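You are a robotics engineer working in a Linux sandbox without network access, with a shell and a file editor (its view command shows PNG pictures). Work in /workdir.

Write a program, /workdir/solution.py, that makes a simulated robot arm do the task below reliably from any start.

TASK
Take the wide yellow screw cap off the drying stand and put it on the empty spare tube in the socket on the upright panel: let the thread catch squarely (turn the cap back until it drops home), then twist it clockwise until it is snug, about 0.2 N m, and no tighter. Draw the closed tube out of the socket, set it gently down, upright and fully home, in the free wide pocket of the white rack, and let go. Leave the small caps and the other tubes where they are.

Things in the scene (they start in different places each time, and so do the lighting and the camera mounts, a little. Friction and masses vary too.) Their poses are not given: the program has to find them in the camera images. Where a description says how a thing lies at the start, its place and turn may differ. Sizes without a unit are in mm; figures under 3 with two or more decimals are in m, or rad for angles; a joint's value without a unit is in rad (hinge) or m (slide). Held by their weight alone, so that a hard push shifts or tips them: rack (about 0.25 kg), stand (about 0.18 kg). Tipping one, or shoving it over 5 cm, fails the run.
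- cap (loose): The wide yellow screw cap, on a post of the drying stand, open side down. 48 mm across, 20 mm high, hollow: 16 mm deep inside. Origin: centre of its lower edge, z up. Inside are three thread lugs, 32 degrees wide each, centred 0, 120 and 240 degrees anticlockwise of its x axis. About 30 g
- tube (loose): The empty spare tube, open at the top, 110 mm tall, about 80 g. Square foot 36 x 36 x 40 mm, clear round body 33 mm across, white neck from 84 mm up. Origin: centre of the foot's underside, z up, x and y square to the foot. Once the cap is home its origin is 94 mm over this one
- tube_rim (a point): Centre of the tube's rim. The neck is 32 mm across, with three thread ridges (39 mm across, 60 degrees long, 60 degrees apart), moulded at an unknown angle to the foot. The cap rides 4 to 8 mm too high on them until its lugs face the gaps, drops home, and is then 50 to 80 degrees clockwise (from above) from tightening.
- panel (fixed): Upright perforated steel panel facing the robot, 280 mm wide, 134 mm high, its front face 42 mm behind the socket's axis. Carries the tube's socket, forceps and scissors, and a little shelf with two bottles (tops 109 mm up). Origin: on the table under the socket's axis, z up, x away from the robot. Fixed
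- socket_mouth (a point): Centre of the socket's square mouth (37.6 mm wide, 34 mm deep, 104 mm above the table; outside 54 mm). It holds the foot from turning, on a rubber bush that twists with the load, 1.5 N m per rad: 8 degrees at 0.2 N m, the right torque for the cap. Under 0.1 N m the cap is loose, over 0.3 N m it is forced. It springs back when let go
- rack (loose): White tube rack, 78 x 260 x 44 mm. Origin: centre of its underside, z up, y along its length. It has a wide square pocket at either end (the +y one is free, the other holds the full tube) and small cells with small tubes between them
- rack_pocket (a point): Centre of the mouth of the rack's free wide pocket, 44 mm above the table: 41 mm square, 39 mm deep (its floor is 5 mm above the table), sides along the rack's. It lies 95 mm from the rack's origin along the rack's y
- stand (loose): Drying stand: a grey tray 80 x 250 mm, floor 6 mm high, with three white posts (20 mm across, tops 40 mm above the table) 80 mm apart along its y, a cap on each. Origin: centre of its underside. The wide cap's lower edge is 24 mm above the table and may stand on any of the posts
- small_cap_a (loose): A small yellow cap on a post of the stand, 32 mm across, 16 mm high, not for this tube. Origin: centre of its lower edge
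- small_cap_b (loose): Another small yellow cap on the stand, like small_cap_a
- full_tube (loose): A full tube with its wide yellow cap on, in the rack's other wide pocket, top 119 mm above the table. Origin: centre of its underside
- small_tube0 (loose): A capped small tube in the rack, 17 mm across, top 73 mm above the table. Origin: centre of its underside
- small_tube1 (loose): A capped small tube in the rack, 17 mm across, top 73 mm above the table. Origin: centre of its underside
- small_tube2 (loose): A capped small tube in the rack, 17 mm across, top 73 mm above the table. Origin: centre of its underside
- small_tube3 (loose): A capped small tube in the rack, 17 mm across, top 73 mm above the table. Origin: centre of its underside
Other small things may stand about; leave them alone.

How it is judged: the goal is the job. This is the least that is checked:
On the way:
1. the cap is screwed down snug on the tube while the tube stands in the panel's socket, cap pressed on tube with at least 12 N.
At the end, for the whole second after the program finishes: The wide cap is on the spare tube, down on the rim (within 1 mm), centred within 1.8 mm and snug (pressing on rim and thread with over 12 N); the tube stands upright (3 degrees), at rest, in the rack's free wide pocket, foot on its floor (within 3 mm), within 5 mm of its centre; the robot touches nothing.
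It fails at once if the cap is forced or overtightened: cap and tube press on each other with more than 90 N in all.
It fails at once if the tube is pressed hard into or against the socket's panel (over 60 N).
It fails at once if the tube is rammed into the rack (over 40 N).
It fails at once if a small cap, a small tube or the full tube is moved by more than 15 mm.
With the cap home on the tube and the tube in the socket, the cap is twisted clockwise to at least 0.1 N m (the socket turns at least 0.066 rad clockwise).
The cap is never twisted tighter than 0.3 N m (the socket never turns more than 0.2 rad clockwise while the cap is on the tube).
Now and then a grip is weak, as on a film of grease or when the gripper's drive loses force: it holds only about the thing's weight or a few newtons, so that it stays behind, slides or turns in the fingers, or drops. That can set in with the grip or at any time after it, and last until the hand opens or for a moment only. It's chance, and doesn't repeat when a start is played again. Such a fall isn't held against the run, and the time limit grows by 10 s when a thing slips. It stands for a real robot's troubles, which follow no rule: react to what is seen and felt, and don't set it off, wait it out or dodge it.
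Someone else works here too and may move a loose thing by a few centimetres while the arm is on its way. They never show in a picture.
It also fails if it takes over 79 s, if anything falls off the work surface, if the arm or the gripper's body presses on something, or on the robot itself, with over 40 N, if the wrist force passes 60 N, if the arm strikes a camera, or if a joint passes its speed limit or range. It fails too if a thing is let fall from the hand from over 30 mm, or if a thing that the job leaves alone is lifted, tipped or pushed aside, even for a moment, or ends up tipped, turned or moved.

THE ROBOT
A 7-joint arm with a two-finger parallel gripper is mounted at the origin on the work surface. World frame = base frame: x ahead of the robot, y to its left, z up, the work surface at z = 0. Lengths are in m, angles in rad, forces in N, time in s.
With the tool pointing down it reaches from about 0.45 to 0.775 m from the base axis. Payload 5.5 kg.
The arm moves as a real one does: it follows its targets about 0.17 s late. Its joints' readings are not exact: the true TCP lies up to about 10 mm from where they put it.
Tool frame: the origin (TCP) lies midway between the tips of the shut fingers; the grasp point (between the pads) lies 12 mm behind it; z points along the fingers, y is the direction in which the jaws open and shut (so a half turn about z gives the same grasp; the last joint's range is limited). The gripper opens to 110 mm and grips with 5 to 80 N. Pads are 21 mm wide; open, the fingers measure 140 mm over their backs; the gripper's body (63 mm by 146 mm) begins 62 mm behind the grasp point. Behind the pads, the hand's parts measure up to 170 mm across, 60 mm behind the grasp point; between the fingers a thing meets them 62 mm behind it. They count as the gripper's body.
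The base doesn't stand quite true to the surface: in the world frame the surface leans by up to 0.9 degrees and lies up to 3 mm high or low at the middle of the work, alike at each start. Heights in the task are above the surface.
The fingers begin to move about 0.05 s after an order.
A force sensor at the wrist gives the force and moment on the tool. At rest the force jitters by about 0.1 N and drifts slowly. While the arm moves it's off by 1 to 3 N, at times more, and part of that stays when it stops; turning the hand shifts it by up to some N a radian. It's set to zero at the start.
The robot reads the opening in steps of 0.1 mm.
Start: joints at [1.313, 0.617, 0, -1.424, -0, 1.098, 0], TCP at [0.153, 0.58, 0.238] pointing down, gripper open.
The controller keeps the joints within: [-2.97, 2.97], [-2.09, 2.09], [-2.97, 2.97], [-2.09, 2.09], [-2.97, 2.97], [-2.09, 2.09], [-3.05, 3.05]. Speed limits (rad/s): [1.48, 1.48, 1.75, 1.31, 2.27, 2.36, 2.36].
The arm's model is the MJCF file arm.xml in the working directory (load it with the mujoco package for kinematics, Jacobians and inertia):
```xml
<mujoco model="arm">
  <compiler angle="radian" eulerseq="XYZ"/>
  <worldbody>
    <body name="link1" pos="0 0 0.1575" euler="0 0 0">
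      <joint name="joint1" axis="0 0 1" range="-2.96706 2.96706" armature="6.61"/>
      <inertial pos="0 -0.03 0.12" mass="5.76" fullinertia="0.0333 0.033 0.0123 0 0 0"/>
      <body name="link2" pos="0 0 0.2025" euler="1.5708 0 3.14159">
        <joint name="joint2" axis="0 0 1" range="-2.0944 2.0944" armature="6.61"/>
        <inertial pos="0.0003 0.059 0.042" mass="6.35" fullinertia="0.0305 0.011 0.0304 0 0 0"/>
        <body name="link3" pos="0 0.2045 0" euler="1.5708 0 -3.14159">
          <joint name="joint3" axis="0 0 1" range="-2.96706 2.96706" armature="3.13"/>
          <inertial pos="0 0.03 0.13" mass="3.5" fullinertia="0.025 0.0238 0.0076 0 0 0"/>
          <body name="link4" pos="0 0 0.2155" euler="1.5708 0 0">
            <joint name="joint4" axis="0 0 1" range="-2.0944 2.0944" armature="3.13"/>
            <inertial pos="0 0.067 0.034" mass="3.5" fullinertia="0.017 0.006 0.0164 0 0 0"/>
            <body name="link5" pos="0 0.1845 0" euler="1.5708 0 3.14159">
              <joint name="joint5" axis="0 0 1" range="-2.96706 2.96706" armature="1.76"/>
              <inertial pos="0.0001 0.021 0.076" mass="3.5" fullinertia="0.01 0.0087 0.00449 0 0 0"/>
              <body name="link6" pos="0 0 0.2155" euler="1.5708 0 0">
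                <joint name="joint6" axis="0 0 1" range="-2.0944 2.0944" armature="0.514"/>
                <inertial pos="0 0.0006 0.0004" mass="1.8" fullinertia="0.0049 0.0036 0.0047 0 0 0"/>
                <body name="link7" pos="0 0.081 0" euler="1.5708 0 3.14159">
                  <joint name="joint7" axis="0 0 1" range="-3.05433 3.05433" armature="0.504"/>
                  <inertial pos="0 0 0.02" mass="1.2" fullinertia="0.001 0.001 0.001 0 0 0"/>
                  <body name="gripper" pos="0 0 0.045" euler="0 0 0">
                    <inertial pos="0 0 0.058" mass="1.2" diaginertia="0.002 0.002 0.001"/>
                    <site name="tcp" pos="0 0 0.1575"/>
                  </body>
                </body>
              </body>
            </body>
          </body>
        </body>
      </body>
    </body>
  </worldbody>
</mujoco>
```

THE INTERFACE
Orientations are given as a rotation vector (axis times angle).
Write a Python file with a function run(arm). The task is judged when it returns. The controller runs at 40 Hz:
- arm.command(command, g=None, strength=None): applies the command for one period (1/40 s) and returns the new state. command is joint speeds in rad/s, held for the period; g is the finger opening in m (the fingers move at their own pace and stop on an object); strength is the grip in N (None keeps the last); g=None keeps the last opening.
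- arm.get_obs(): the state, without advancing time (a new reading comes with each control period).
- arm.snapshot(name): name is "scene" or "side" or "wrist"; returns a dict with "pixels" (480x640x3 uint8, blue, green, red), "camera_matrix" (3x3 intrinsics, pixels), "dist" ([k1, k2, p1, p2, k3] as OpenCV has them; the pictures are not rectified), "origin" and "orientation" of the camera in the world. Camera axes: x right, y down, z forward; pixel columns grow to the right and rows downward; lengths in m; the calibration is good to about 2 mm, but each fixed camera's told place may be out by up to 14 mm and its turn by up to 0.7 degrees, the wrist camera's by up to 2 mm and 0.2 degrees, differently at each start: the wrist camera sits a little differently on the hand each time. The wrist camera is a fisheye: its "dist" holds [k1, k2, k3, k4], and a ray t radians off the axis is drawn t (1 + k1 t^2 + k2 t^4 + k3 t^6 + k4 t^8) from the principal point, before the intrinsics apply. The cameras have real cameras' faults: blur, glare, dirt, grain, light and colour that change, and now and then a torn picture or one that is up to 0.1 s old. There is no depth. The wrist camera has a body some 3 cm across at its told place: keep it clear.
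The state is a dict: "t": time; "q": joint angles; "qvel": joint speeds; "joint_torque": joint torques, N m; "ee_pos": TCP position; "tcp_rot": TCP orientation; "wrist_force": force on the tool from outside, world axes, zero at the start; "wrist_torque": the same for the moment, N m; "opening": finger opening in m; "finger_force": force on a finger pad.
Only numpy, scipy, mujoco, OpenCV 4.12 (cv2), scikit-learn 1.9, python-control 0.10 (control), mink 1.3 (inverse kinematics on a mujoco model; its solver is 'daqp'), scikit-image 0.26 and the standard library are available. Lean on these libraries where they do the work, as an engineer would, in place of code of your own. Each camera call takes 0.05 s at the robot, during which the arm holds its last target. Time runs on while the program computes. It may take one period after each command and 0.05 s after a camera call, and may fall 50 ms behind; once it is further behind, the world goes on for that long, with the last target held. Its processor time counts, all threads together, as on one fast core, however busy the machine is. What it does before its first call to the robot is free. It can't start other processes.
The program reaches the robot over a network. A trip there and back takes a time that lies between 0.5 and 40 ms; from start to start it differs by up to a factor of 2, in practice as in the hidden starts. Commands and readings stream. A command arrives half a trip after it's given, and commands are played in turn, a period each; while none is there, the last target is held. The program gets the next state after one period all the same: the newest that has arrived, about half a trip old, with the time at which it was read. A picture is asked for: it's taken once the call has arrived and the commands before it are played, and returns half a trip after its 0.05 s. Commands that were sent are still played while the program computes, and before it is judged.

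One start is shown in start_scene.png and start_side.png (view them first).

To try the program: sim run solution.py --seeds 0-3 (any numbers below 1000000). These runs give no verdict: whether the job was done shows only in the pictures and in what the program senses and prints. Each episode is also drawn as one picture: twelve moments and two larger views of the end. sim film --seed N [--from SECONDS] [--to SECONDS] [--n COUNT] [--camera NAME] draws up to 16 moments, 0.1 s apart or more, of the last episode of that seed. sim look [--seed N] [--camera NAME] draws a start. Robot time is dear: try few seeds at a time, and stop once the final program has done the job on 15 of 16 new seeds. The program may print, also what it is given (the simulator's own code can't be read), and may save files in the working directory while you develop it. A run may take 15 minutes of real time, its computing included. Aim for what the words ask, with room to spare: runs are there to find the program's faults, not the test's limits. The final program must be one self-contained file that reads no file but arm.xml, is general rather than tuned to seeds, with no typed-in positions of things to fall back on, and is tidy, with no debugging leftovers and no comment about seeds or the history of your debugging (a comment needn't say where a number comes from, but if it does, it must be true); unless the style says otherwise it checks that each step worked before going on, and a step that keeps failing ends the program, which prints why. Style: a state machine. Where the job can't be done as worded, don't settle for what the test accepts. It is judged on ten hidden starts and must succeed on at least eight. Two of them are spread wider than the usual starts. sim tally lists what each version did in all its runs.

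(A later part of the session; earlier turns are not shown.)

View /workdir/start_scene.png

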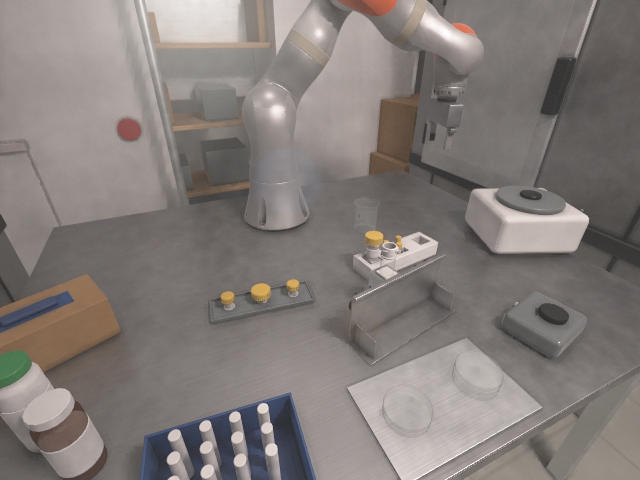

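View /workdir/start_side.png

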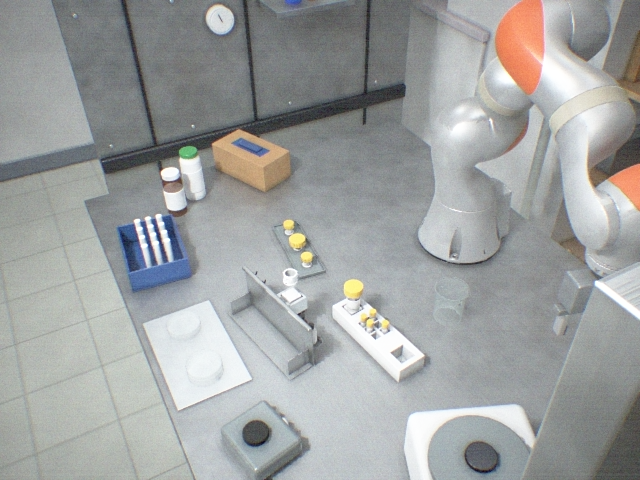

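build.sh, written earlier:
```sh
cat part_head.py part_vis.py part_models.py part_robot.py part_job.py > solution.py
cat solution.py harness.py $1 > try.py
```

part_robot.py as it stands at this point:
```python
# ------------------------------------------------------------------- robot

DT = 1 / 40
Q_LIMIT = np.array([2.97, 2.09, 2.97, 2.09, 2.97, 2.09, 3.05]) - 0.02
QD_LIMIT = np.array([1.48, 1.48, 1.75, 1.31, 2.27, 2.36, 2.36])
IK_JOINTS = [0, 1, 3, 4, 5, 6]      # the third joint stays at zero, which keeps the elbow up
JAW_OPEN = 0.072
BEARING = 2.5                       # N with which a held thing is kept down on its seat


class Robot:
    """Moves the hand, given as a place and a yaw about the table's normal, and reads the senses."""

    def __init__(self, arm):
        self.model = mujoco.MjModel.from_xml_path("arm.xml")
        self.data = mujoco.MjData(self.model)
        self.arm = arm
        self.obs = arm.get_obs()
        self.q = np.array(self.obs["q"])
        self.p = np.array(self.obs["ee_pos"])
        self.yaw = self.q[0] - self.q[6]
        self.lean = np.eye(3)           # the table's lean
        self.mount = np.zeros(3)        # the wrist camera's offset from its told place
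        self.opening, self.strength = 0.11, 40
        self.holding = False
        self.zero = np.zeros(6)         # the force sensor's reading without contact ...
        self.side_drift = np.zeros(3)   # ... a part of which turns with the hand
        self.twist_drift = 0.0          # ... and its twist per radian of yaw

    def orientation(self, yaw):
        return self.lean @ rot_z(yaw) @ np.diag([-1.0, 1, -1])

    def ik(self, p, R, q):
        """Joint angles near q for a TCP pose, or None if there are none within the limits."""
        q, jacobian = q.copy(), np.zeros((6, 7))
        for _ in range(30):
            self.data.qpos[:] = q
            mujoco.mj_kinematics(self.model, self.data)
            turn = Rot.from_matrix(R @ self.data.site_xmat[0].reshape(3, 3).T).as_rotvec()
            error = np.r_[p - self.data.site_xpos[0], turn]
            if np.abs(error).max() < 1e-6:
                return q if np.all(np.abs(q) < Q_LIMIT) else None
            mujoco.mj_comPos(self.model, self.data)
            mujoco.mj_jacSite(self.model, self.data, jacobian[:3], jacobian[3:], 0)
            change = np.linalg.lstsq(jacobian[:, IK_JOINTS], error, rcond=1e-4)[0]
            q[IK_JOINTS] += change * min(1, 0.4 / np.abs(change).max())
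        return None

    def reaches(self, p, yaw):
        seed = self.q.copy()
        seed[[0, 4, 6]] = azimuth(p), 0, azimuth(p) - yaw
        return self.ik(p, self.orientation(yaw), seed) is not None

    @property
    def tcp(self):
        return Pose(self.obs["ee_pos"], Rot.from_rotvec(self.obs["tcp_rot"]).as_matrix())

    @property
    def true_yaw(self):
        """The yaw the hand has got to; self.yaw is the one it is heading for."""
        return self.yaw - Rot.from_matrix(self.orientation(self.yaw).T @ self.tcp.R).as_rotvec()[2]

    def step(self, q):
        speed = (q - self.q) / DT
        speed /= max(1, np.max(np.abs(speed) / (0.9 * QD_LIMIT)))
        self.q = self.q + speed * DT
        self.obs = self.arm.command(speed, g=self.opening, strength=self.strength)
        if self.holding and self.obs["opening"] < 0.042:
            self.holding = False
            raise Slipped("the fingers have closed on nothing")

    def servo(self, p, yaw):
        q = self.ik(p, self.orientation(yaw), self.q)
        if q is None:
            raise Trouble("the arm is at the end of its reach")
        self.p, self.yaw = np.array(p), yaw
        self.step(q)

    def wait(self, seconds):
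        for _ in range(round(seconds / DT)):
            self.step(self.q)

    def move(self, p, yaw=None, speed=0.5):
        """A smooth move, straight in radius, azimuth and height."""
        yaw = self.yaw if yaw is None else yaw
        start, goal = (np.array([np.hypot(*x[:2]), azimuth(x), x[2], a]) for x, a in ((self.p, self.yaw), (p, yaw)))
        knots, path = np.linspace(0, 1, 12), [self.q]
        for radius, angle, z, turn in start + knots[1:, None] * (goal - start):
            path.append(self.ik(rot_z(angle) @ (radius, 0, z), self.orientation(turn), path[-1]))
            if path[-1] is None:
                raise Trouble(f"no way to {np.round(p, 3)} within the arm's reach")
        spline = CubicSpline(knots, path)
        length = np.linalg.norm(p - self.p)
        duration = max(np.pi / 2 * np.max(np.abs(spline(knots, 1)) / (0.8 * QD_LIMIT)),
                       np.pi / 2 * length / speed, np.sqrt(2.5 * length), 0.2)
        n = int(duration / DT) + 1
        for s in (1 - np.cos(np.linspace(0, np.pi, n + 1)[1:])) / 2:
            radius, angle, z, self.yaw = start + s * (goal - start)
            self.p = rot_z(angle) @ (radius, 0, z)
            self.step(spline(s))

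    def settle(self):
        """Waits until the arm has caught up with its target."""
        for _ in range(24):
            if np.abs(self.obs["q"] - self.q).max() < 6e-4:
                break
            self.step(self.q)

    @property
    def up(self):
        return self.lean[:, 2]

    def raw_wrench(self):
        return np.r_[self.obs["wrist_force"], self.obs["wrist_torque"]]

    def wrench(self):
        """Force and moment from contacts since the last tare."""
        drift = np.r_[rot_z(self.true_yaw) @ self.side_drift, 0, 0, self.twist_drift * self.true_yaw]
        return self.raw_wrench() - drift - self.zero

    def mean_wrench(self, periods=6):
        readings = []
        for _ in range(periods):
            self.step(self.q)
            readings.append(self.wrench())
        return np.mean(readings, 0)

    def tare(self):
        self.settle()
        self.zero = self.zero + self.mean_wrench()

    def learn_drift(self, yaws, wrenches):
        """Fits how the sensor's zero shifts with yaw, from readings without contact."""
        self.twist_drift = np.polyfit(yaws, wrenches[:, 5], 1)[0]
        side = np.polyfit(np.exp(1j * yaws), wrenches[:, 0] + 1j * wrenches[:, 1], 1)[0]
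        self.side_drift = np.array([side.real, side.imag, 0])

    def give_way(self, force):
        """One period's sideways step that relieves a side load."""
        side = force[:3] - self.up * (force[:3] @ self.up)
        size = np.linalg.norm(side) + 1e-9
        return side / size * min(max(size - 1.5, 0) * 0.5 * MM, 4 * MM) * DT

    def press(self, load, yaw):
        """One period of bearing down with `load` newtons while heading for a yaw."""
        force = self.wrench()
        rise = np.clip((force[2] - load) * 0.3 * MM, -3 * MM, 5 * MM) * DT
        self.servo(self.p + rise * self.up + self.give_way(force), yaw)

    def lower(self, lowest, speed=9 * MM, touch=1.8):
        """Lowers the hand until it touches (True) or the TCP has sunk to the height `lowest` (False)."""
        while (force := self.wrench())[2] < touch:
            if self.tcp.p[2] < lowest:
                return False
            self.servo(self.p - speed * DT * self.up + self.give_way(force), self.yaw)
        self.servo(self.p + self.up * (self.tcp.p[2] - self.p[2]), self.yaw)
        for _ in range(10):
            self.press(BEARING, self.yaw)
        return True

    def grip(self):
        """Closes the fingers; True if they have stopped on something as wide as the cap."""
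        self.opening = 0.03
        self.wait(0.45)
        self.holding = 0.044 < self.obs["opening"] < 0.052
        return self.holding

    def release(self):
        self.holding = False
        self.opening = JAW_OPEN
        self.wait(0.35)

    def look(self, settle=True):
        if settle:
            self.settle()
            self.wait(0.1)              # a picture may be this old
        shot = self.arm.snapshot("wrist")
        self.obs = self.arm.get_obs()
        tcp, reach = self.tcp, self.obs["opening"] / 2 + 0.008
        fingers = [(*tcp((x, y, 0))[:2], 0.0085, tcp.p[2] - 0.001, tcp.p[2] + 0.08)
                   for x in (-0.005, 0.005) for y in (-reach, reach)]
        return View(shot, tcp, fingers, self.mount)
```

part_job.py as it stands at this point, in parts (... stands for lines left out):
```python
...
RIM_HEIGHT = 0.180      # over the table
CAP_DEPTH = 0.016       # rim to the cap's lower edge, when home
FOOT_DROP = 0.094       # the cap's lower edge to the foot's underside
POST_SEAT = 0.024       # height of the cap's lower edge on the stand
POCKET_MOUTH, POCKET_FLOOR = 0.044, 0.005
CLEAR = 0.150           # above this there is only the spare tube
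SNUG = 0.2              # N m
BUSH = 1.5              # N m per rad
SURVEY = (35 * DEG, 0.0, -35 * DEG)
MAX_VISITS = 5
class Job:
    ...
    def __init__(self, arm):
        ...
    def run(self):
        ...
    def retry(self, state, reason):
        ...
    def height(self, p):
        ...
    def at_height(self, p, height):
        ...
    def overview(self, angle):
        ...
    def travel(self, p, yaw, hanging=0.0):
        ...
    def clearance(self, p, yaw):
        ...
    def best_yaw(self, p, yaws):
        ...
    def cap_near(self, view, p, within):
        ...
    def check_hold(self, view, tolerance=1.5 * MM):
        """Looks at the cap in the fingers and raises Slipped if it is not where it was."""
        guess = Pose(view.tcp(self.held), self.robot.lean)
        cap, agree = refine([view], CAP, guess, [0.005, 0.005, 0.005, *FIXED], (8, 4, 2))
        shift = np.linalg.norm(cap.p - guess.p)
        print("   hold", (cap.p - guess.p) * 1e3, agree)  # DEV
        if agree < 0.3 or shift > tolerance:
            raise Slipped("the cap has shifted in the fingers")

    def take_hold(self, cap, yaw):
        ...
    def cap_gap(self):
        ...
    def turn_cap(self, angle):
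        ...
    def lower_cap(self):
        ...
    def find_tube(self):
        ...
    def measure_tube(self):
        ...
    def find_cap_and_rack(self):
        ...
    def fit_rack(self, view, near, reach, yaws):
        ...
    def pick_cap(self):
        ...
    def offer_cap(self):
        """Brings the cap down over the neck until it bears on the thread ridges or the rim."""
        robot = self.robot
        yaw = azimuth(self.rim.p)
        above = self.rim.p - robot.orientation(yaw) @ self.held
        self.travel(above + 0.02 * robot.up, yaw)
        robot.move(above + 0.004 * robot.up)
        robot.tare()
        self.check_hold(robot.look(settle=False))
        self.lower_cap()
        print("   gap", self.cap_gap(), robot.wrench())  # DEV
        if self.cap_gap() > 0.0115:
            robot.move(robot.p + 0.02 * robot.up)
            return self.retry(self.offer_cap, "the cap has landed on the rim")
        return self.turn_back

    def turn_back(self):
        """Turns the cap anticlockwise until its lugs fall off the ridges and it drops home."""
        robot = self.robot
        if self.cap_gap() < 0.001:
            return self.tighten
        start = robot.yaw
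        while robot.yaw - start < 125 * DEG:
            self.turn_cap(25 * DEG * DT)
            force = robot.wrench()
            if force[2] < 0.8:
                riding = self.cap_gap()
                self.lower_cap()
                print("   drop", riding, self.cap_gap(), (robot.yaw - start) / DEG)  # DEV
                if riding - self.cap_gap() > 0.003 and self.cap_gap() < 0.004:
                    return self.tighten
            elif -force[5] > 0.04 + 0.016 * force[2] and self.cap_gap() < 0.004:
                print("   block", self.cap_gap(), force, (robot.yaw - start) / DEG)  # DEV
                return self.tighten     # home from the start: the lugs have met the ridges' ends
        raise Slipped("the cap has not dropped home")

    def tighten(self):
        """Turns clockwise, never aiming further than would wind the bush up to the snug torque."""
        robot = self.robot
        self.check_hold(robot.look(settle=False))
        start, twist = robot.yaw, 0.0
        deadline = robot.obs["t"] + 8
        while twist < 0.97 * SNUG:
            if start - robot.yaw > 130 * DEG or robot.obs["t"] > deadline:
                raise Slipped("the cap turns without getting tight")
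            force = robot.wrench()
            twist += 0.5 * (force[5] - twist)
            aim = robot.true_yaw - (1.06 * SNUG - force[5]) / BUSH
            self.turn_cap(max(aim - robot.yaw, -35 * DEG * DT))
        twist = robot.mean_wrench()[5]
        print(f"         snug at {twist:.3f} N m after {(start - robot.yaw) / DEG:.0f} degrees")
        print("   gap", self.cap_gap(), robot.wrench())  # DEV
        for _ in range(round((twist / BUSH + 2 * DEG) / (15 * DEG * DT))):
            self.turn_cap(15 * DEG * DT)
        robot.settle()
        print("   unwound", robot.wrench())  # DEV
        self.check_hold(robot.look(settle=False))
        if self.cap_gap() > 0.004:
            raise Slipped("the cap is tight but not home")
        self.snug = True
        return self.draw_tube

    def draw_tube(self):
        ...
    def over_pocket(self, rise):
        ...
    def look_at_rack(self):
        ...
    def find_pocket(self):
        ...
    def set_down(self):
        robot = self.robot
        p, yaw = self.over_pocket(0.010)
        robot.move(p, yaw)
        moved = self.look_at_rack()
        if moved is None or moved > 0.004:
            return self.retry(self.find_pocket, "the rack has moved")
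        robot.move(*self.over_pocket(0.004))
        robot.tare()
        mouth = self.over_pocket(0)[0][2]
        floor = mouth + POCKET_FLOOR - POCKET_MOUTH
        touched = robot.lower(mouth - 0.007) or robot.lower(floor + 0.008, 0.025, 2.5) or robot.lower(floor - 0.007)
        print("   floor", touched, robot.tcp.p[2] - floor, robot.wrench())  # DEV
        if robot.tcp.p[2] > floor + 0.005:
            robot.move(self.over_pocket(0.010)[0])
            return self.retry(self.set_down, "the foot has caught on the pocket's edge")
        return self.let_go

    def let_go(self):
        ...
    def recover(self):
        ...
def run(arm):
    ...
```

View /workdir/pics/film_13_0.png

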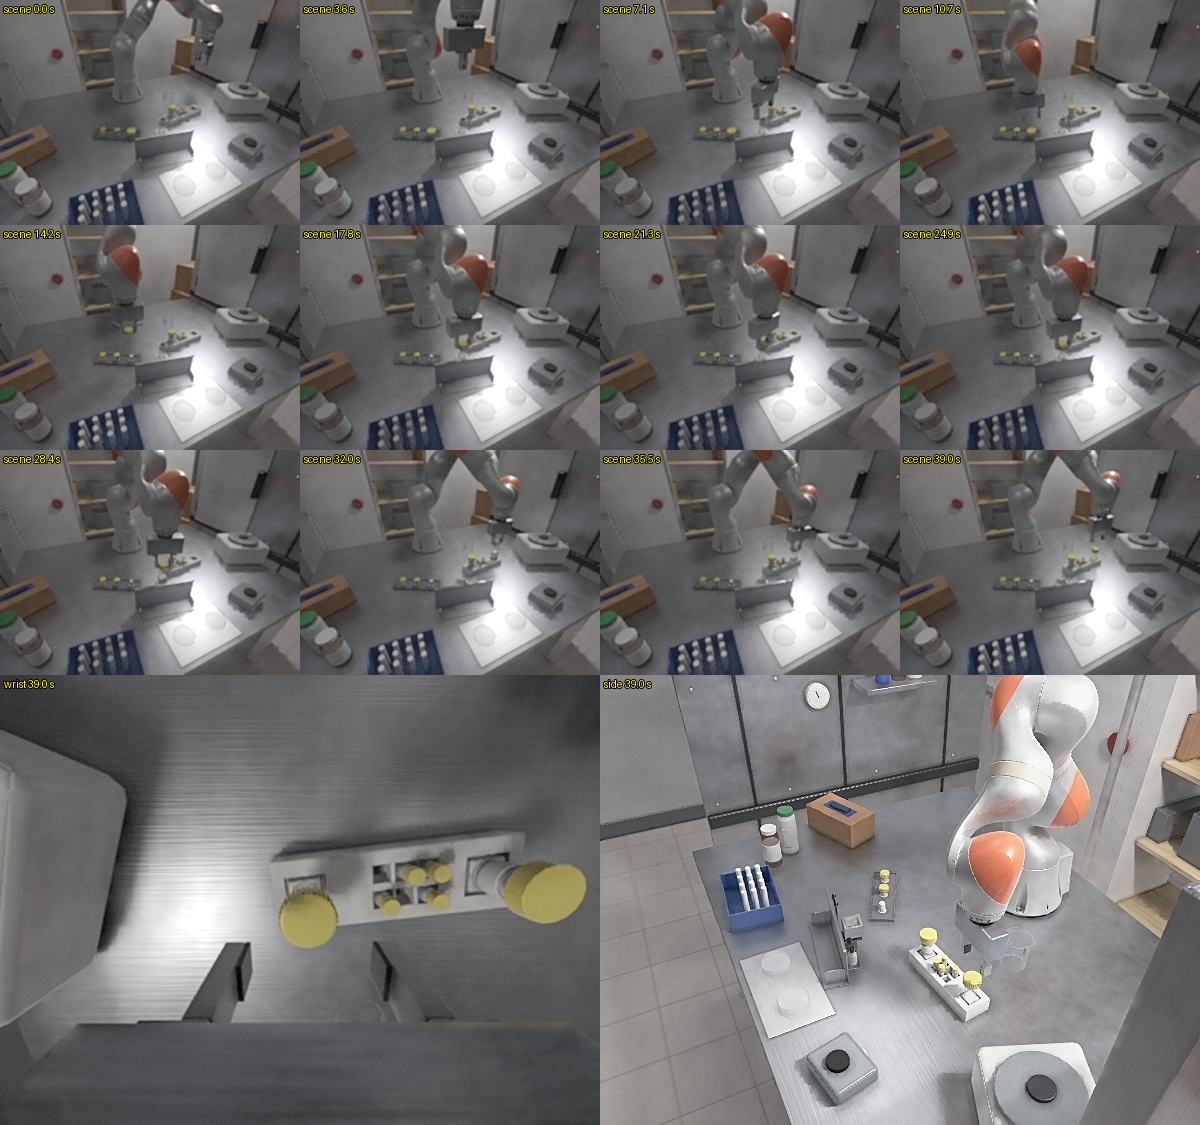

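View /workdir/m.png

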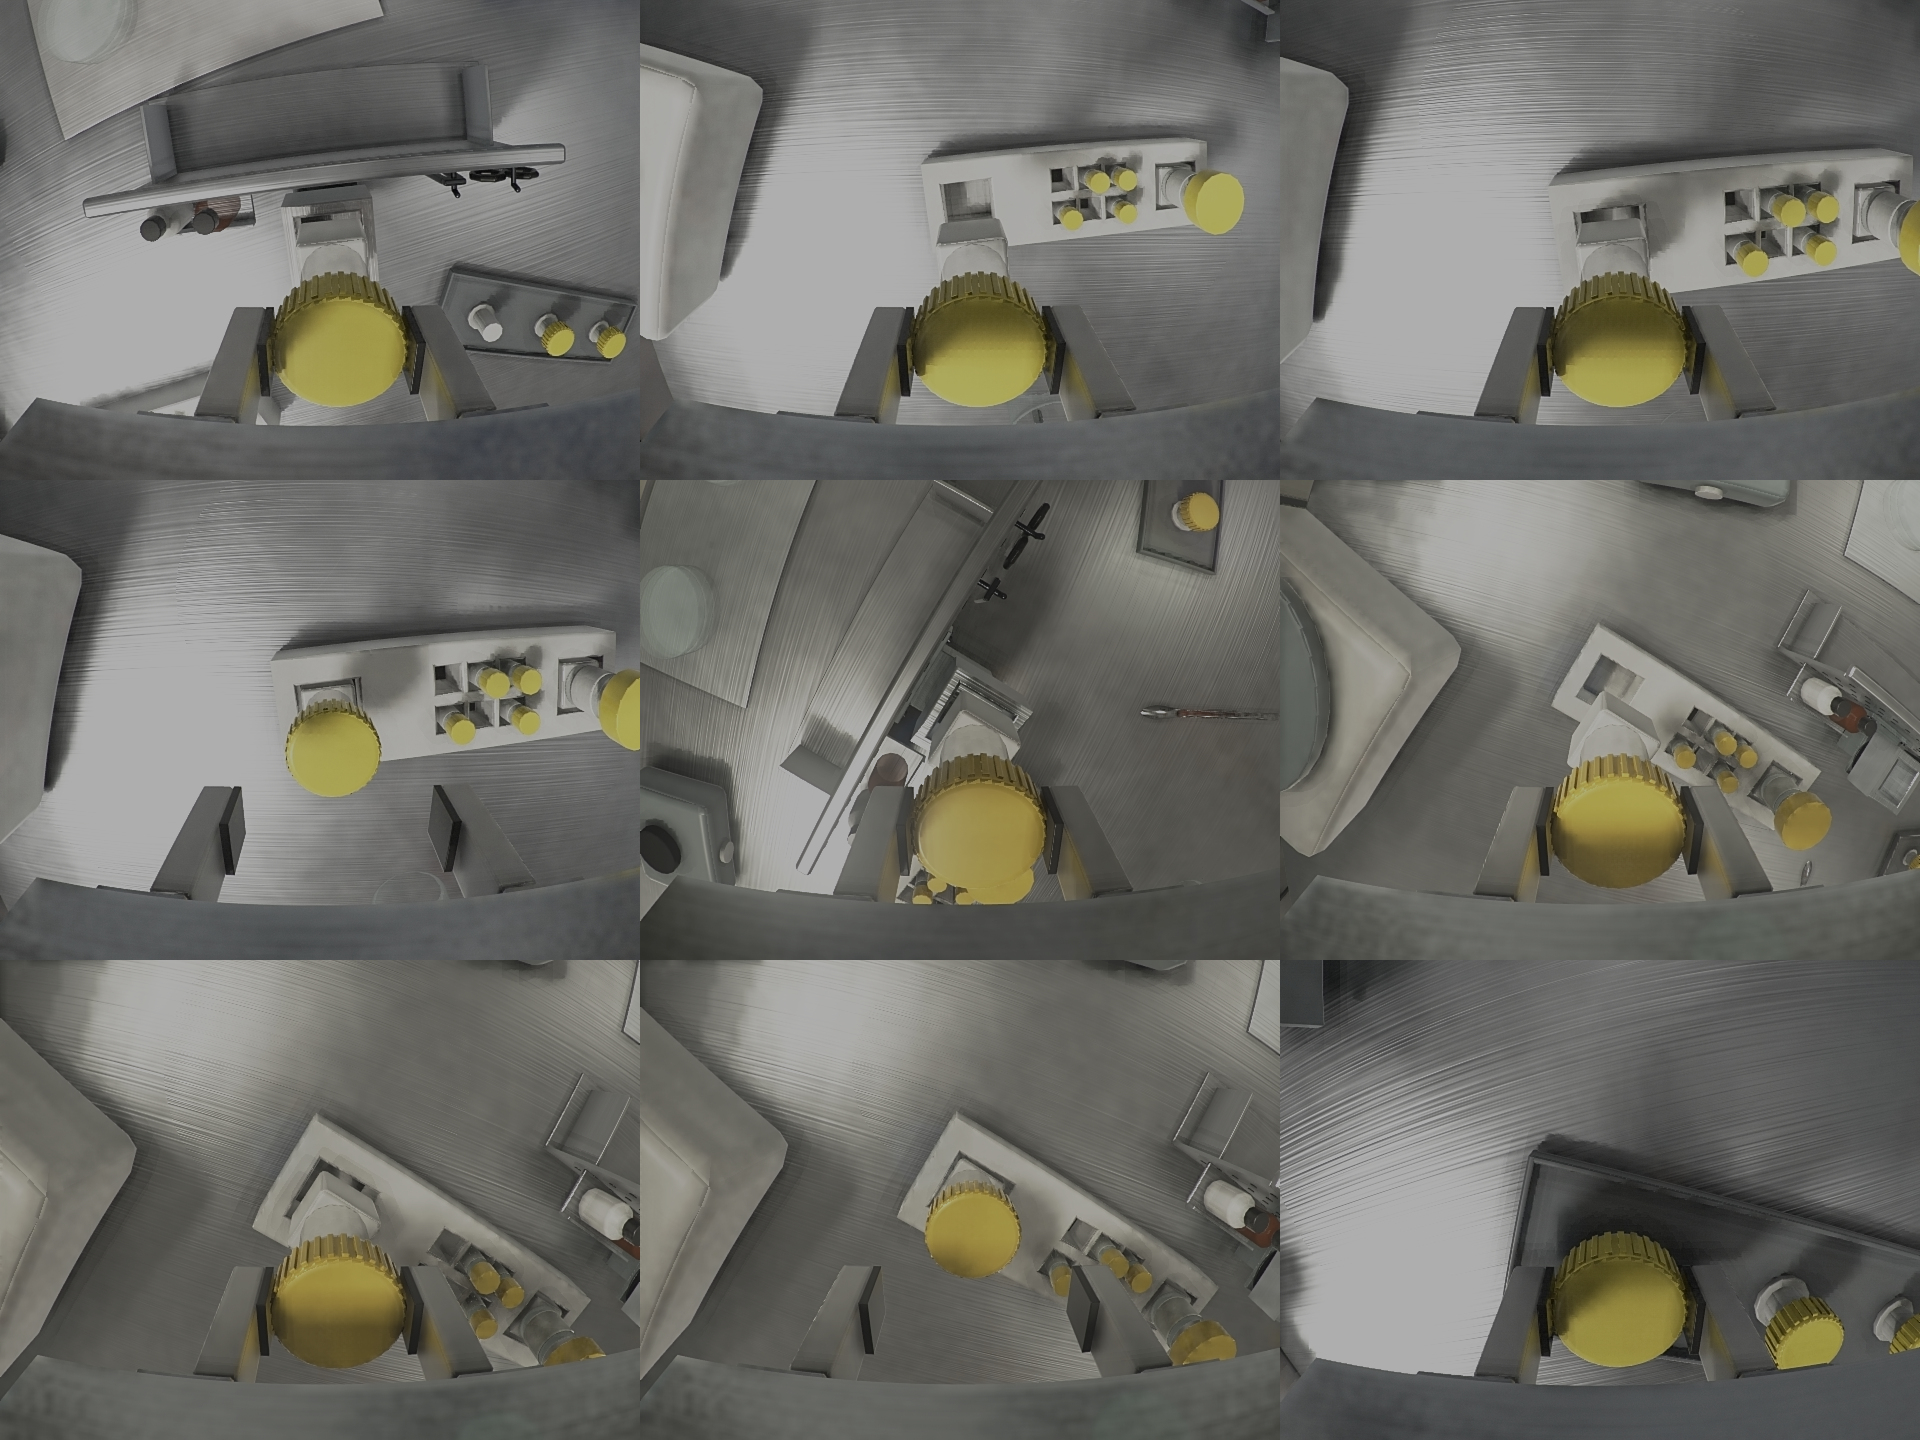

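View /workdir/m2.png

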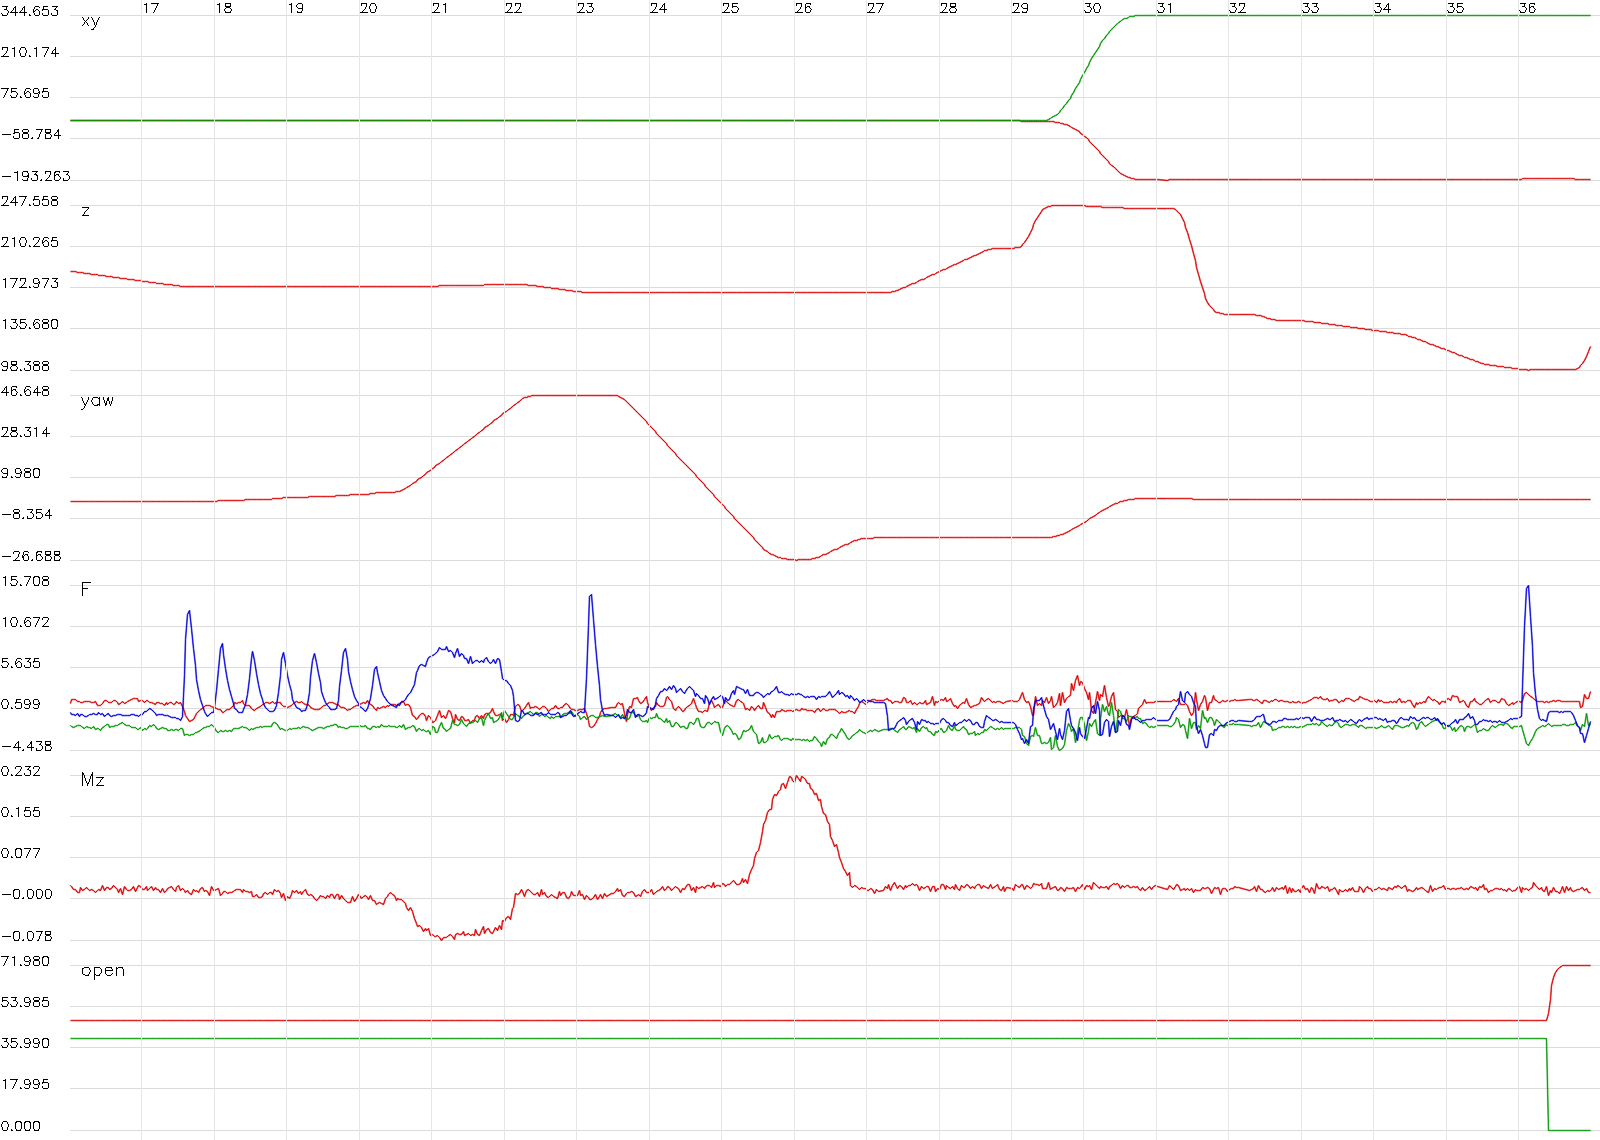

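```bash
cd /workdir; python - <<'E'
s=open('part_robot.py').read()
s=s.replace("""        self.servo(self.p + self.up * (self.tcp.p[2] - self.p[2]), self.yaw)
        for _ in range(10):
            self.press(BEARING, self.yaw)
""","""        self.servo(self.p + self.up * (self.tcp.p[2] - self.p[2] - 0.2 * MM), self.yaw)   # undo the target's lead
        self.wait(0.25)
        for _ in range(6):
            self.press(BEARING, self.yaw)
""").replace("speed=9 * MM","speed=8 * MM")
open('part_robot.py','w').write(s)
s=open('part_job.py').read()
s=s.replace("self.cap_gap() > 0.0115","self.cap_gap() > 0.010").replace("if self.cap_gap() < 0.001:","if self.cap_gap() < 0:").replace("self.cap_gap() < 0.004","self.cap_gap() < 0.002").replace("self.cap_gap() > 0.004","self.cap_gap() > 0.002")
s=s.replace("robot.lower(floor + 0.008, 0.025, 2.5) or robot.lower(floor - 0.007)","robot.lower(floor + 0.008, 0.025, 2.5) or robot.lower(floor - 0.007, 0.004)")
s=s.replace("        print(\"   hold\"","        if shift>.0012 or agree<.45: print(\"   hold\"")
open('part_job.py','w').write(s)
E
sh build.sh; sim run try.py --seeds 4-11 | grep -v drawn
```

```text
seed 4: ran (38.03 s, 0.56 s of it while the program computed)
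  peaks (forces smoothed over 0.04 s; joint_speed as a share of its limit): {'wrist_N': 4.66, 'joint_speed': 0.75}
  printed:
    LOG d/r17468610.pkl
      0.0 s  find_tube
       panel [0.6311 0.0113 0.1842] 0.8374364489965035
      3.5 s  measure_tube
       rim [0.6291 0.0098 0.1822] [-0.9309 -0.1436] -8.479132698848685 0.6519482407803339 [0.0021 0.0004 0.    ]
      7.9 s  find_cap_and_rack
       rack [0.477  0.3702 0.0414] -7.973140089572947 0.040812928265053096 0.8377499076446212
      7.9 s  pick_cap
       cap [ 0.5458 -0.4098  0.0295] 0.029807969493838148 0.0053366129869738075
       cap [ 0.5447 -0.41    0.0277] 0.028007672525051965 0.0010847205866147316
       held [ 1.3039 -0.0846  2.8967] 0.6131449875289915 0.04758
     13.4 s  offer_cap
       hold [-0.6164 -0.1659 -1.0653] 0.6214766040590014
       gap -0.0008768438158193795 [-0.1391 -0.0218  0.7724 -0.0036  0.0078 -0.0076]
     19.3 s  turn_back
     19.3 s  tighten
             snug at 0.195 N m after 96 degrees
       gap -0.0025474426946927586 [ 0.5537  0.6464  2.7969  0.1357 -0.2503  0.1974]
       unwound [ 0.2673  0.2234  2.6038  0.0978 -0.1675 -0.0187]
     23.7 s  draw_tube
       foot [ 0.0013 -0.0002  0.0969]
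       weight [-0.0585  0.0434 -1.2424  0.0065 -0.0286 -0.0142]
     25.5 s  find_pocket
       rack [0.477  0.3692 0.0401] -8.073561586872115 0.039536254960500526 0.7730663019551626
     27.6 s  set_down
       rack [0.4782 0.3682 0.0402] -8.534873962178132 0.03958550776369495 0.6602333559135203
       floor True -0.000623080859725969 [ 0.2385 -0.499   4.3883 -0.1455 -0.0426 -0.0053]
     33.7 s  let_go
       final None
             the tube does not stand in the pocket
     35.0 s  recover
    Giving up in recover: no recovery
seed 5: ran (37.38 s, 0.57 s of it while the program computed)
  peaks (forces smoothed over 0.04 s; joint_speed as a share of its limit): {'wrist_N': 13.01, 'joint_speed': 0.78}
  printed:
    LOG d/r17468602.pkl
      0.0 s  find_tube
       panel [0.5538 0.0069 0.1857] 0.8006662966619826
      3.5 s  measure_tube
       rim [0.5493 0.0069 0.1822] [-1.2613  0.1962] -3.233292611003453 0.706948528342508 [0.0031 0.001  0.    ]
      7.9 s  find_cap_and_rack
       rack [ 0.4574 -0.0985  0.0426] -11.922140584840815 0.042077710816610756 0.9678678428816367
      7.9 s  pick_cap
       cap [0.5273 0.3725 0.0245] 0.0241197264679448 0.005952061607442995
       cap [0.5267 0.371  0.0217] 0.0212943056658515 0.0016217111621217894
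       held [0.8274 0.122  2.2317] 0.7301970909501737 0.04758
     13.2 s  offer_cap
       gap 0.0037724928351798425 [-0.5349 -0.0003  2.7092  0.0513  0.124   0.007 ]
     18.4 s  turn_back
       drop 0.0037970172829633764 -0.0031845111671895965 9.999999999999998
     20.2 s  tighten
             snug at 0.208 N m after 74 degrees
       gap -0.003132680630598475 [-1.5145  0.4105  2.3643 -0.0523  0.531   0.2145]
       unwound [-0.8358 -0.2966  2.7373 -0.1108  0.2916 -0.0049]
     24.2 s  draw_tube
       foot [0.0006 0.0004 0.0962]
       weight [-0.1842  0.0476 -0.6355 -0.0351  0.0061  0.0031]
     25.9 s  find_pocket
       rack [ 0.4564 -0.1004  0.0442] -12.03824521215198 0.04373160089497745 0.7922540718734876
     28.2 s  set_down
       rack [ 0.4557 -0.1002  0.0442] -12.178263341829894 0.04371333528214613 0.6583903311499584
       floor True -0.0018494298566092832 [-0.6447  1.2913  6.672   0.2045  0.173   0.0136]
     34.7 s  let_go
       final [-0.001   0.0007 -0.0031]
     36.0 s  done
seed 6: ran (21.62 s, 0.36 s of it while the program computed)
  peaks (forces smoothed over 0.04 s; joint_speed as a share of its limit): {'wrist_N': 3.43, 'joint_speed': 0.75}
  printed:
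    LOG d/r17468843.pkl
      0.0 s  find_tube
       panel [ 0.5419 -0.0163  0.1835] 0.8078139855622882
      3.5 s  measure_tube
       rim [ 0.5401 -0.0166  0.1831] [-1.1471  0.1712] -1.936170810551481 0.590046686643033 [0.0013 0.001  0.    ]
      7.9 s  find_cap_and_rack
             the cap or the rack has not been seen yet
      9.7 s  find_cap_and_rack
       rack [ 0.4946 -0.1859  0.0481] -3.7494260966242376 0.045506305832376456 0.8196221718619217
      9.7 s  pick_cap
       cap [0.5316 0.3717 0.0272] 0.025524715009394763 0.0025882529299527755
       cap [0.5314 0.3708 0.0253] 0.023572038252178695 0.0008571265371486999
       held [0.7891 0.0066 2.4055] 0.6418977368204521 0.047458
     16.1 s  offer_cap
       hold [-1.3952 -0.1446 -2.1734] 0.5059954127943702
             the cap has shifted in the fingers
     18.7 s  recover
    Giving up in recover: no recovery
seed 7: ran (26.77 s, 0.34 s of it while the program computed)
  peaks (forces smoothed over 0.04 s; joint_speed as a share of its limit): {'wrist_N': 13.05, 'joint_speed': 0.75}
  printed:
    LOG d/r17468849.pkl
      0.0 s  find_tube
       panel [0.5334 0.0258 0.1879] 0.8533097161192744
      3.5 s  measure_tube
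       rim [0.5299 0.0256 0.1828] [-0.7626  0.0217] -5.214520820090617 0.7523697422346516 [ 0.0016 -0.0001  0.    ]
      7.9 s  find_cap_and_rack
       rack [0.4508 0.3067 0.0433] 10.504004436036793 0.041643867566639535 0.9237282563772767
      7.9 s  pick_cap
       cap [ 0.4435 -0.1676  0.0269] 0.02518683311290431 0.001640487447036372
       cap [ 0.4429 -0.1681  0.0257] 0.023973406070869792 0.0007541916507659049
       held [0.5035 0.164  1.8453] 0.7212318888677156 0.04758
     12.9 s  offer_cap
       hold [-0.6957 -0.3643 -0.9079] 0.6467534298268114
       gap 0.005063844703933949 [-0.8054 -0.0327  4.6506 -0.094   0.1745 -0.0027]
     17.5 s  turn_back
       drop 0.005574792356386174 -0.00179921994268787 24.37499999999998
     20.0 s  tighten
             snug at 0.204 N m after 76 degrees
       gap -0.001730179458780564 [0.0125 0.049  2.175  0.0119 0.0159 0.2047]
       unwound [ 0.1149  0.3814  2.319   0.0716 -0.019  -0.0094]
       hold [-1.0161  0.3364 -1.7107] 0.5991028672025147
             the cap has shifted in the fingers
     23.8 s  recover
    Giving up in recover: no recovery
seed 8: ran (33.57 s, 0.34 s of it while the program computed)
  peaks (forces smoothed over 0.04 s; joint_speed as a share of its limit): {'wrist_N': 13.43, 'joint_speed': 0.75}
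  printed:
    LOG d/r17492427.pkl
      0.0 s  find_tube
       panel [ 0.5913 -0.039   0.186 ] 0.7901040729387756
      3.5 s  measure_tube
       rim [ 0.5889 -0.0408  0.1835] [-1.3276 -0.055 ] 7.5225172843466215 0.6124873662207331 [ 0.0012 -0.0001  0.    ]
      7.9 s  find_cap_and_rack
             the cap or the rack has not been seen yet
      9.7 s  find_cap_and_rack
       rack [ 0.5395 -0.3016  0.0498] -2.6168138272137726 0.04769390563554701 0.9291485379829916
      9.7 s  pick_cap
       cap [0.4501 0.2802 0.0247] 0.024118717345006223 0.001558192896341132
       cap [0.4499 0.2796 0.0234] 0.022876648417999332 0.0005941545606790278
       held [1.1886 0.0661 3.0461] 0.6672421959723156 0.047702
     15.8 s  offer_cap
       gap 0.0003570930668204131 [-0.6778 -0.2097  2.648  -0.0413  0.0916 -0.013 ]
     21.4 s  turn_back
       drop 0.005325142930817395 -0.0019194480055759432 98.1249999999999
     26.8 s  tighten
             snug at 0.202 N m after 75 degrees
       gap -0.0018456607289474083 [-0.8264 -0.6332  2.3085 -0.2077  0.0527  0.1968]
       unwound [-0.0124 -0.5887  2.4456 -0.1879 -0.0449 -0.0224]
       hold [-0.7941 -0.325  -1.2861] 0.58650619868554
             the cap has shifted in the fingers
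     30.6 s  recover
    Giving up in recover: no recovery
seed 9: ran (41.19 s, 0.56 s of it while the program computed)
  peaks (forces smoothed over 0.04 s; joint_speed as a share of its limit): {'wrist_N': 12.37, 'joint_speed': 0.78}
  printed:
    LOG d/r17505258.pkl
      0.0 s  find_tube
       panel [0.6309 0.0062 0.1883] 0.7882754261270016
      3.5 s  measure_tube
       rim [0.628  0.006  0.1835] [-1.3444  0.2429] 7.486440099492145 0.6731449377313172 [0.0015 0.0014 0.    ]
      7.9 s  find_cap_and_rack
             the cap or the rack has not been seen yet
      9.8 s  find_cap_and_rack
       rack [ 0.5472 -0.2562  0.0489] 13.115954467702982 0.04627368318280938 0.9469847442317062
      9.8 s  pick_cap
       cap [0.3813 0.2916 0.0225] 0.026106237179238875 0.008115588203778314
       cap [0.3813 0.2907 0.0215] 0.025028108725363655 0.000811846536971085
       held [0.9405 0.1289 2.1914] 0.5610923906903998 0.04758
     16.0 s  offer_cap
       gap -0.0016673288716563955 [-0.9878  0.0319  5.6163 -0.1424  0.2115 -0.0048]
     21.9 s  turn_back
     21.9 s  tighten
             snug at 0.199 N m after 86 degrees
       gap -0.001559481794515323 [-0.3581  0.1388  2.5888  0.0164  0.2549  0.1949]
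       unwound [-0.4532 -0.0027  2.1765  0.0196  0.1734 -0.0032]
     26.1 s  draw_tube
       foot [0.0009 0.0001 0.0962]
       weight [ 0.2237 -0.062  -0.9154  0.0052  0.0015  0.0251]
     27.9 s  find_pocket
       rack [ 0.5467 -0.2565  0.0477] 12.930387545120157 0.045075236245266055 0.8617751577285767
     30.5 s  set_down
       rack [ 0.5457 -0.2568  0.0482] 12.866441737804594 0.04557264047512409 0.6555477468980573
       floor True -0.0014611022024089843 [-1.289   0.7172  5.9186  0.1421  0.1858 -0.0068]
     36.9 s  let_go
       final None
             the tube does not stand in the pocket
     38.2 s  recover
    Giving up in recover: no recovery
seed 10: ran (18.27 s, 0.37 s of it while the program computed)
  peaks (forces smoothed over 0.04 s; joint_speed as a share of its limit): {'wrist_N': 3.75, 'joint_speed': 0.75}
  printed:
    LOG d/r17533055.pkl
      0.0 s  find_tube
       panel [ 0.631  -0.0109  0.1851] 0.8310017166959068
      3.5 s  measure_tube
       rim [ 0.6296 -0.0142  0.1827] [-1.4666  0.2052] -7.040887107349007 0.6524045598644745 [ 0.0005 -0.001   0.    ]
      7.9 s  find_cap_and_rack
       rack [0.5088 0.439  0.0435] 11.049702995961573 0.0455600733055897 0.9345579335372534
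      7.9 s  pick_cap
       cap [ 0.5455 -0.1876  0.0278] 0.026689207021154022 0.003790238863568036
       cap [ 0.5448 -0.1881  0.0265] 0.0253827480211146 0.0008689074202039494
       held [ 0.7216 -0.1118  2.166 ] 0.6312522185568791 0.047702
     13.3 s  offer_cap
       hold [-0.9433 -0.2237 -1.2522] 0.7043303350298932
             the cap has shifted in the fingers
     15.4 s  recover
    Giving up in recover: no recovery
seed 11: ran (41.12 s, 0.58 s of it while the program computed)
  peaks (forces smoothed over 0.04 s; joint_speed as a share of its limit): {'wrist_N': 12.7, 'joint_speed': 0.75}
  printed:
    LOG d/r17535698.pkl
      0.0 s  find_tube
       panel [ 0.548  -0.0901  0.1857] 0.6706456213744135
      3.5 s  measure_tube
       rim [ 0.5454 -0.0915  0.1828] [-1.3679  0.0447] -10.830734344259227 0.5484585420704237 [0.0003 0.0012 0.    ]
      7.9 s  find_cap_and_rack
             the cap or the rack has not been seen yet
      9.6 s  find_cap_and_rack
       rack [ 0.4138 -0.2353  0.0444] -9.539574529274551 0.04463111774013971 0.8789179077402073
      9.6 s  pick_cap
       cap [0.5468 0.2054 0.0256] 0.023077354274632915 0.003080721172950858
       cap [0.5467 0.205  0.0246] 0.022075266551770695 0.0003557226928951984
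       held [1.6495 0.0128 3.4945] 0.6447176864709502 0.04758
     15.5 s  offer_cap
       gap 0.00208927946666161 [-1.3616 -0.0224  5.243  -0.0649  0.2123  0.0041]
     20.6 s  turn_back
       drop 0.004861820776944782 -0.0024621730296934714 64.37499999999996
     24.7 s  tighten
             snug at 0.201 N m after 75 degrees
       gap -0.0023693504319847424 [-0.673   0.317   2.4485 -0.1096  0.0848  0.2042]
       unwound [-1.0393 -0.0264  2.9708 -0.1571  0.0844 -0.0191]
     28.6 s  draw_tube
       foot [0.0012 0.0004 0.0975]
       weight [-0.827  -0.0295 -0.6098 -0.0037  0.0014  0.0025]
     30.4 s  find_pocket
       rack [ 0.4144 -0.235   0.0461] -9.666226930475615 0.0463978830231406 0.789830025429782
     31.9 s  set_down
       rack [ 0.4139 -0.2352  0.0457] -9.88923860256726 0.045927267507919825 0.5299191834642928
       floor True -0.001976332854637622 [-0.8914  0.9986  6.1281  0.1884  0.1363 -0.0028]
     38.4 s  let_go
       final [ 0.0002  0.001  -0.0012]
     39.7 s  done
8 run
```

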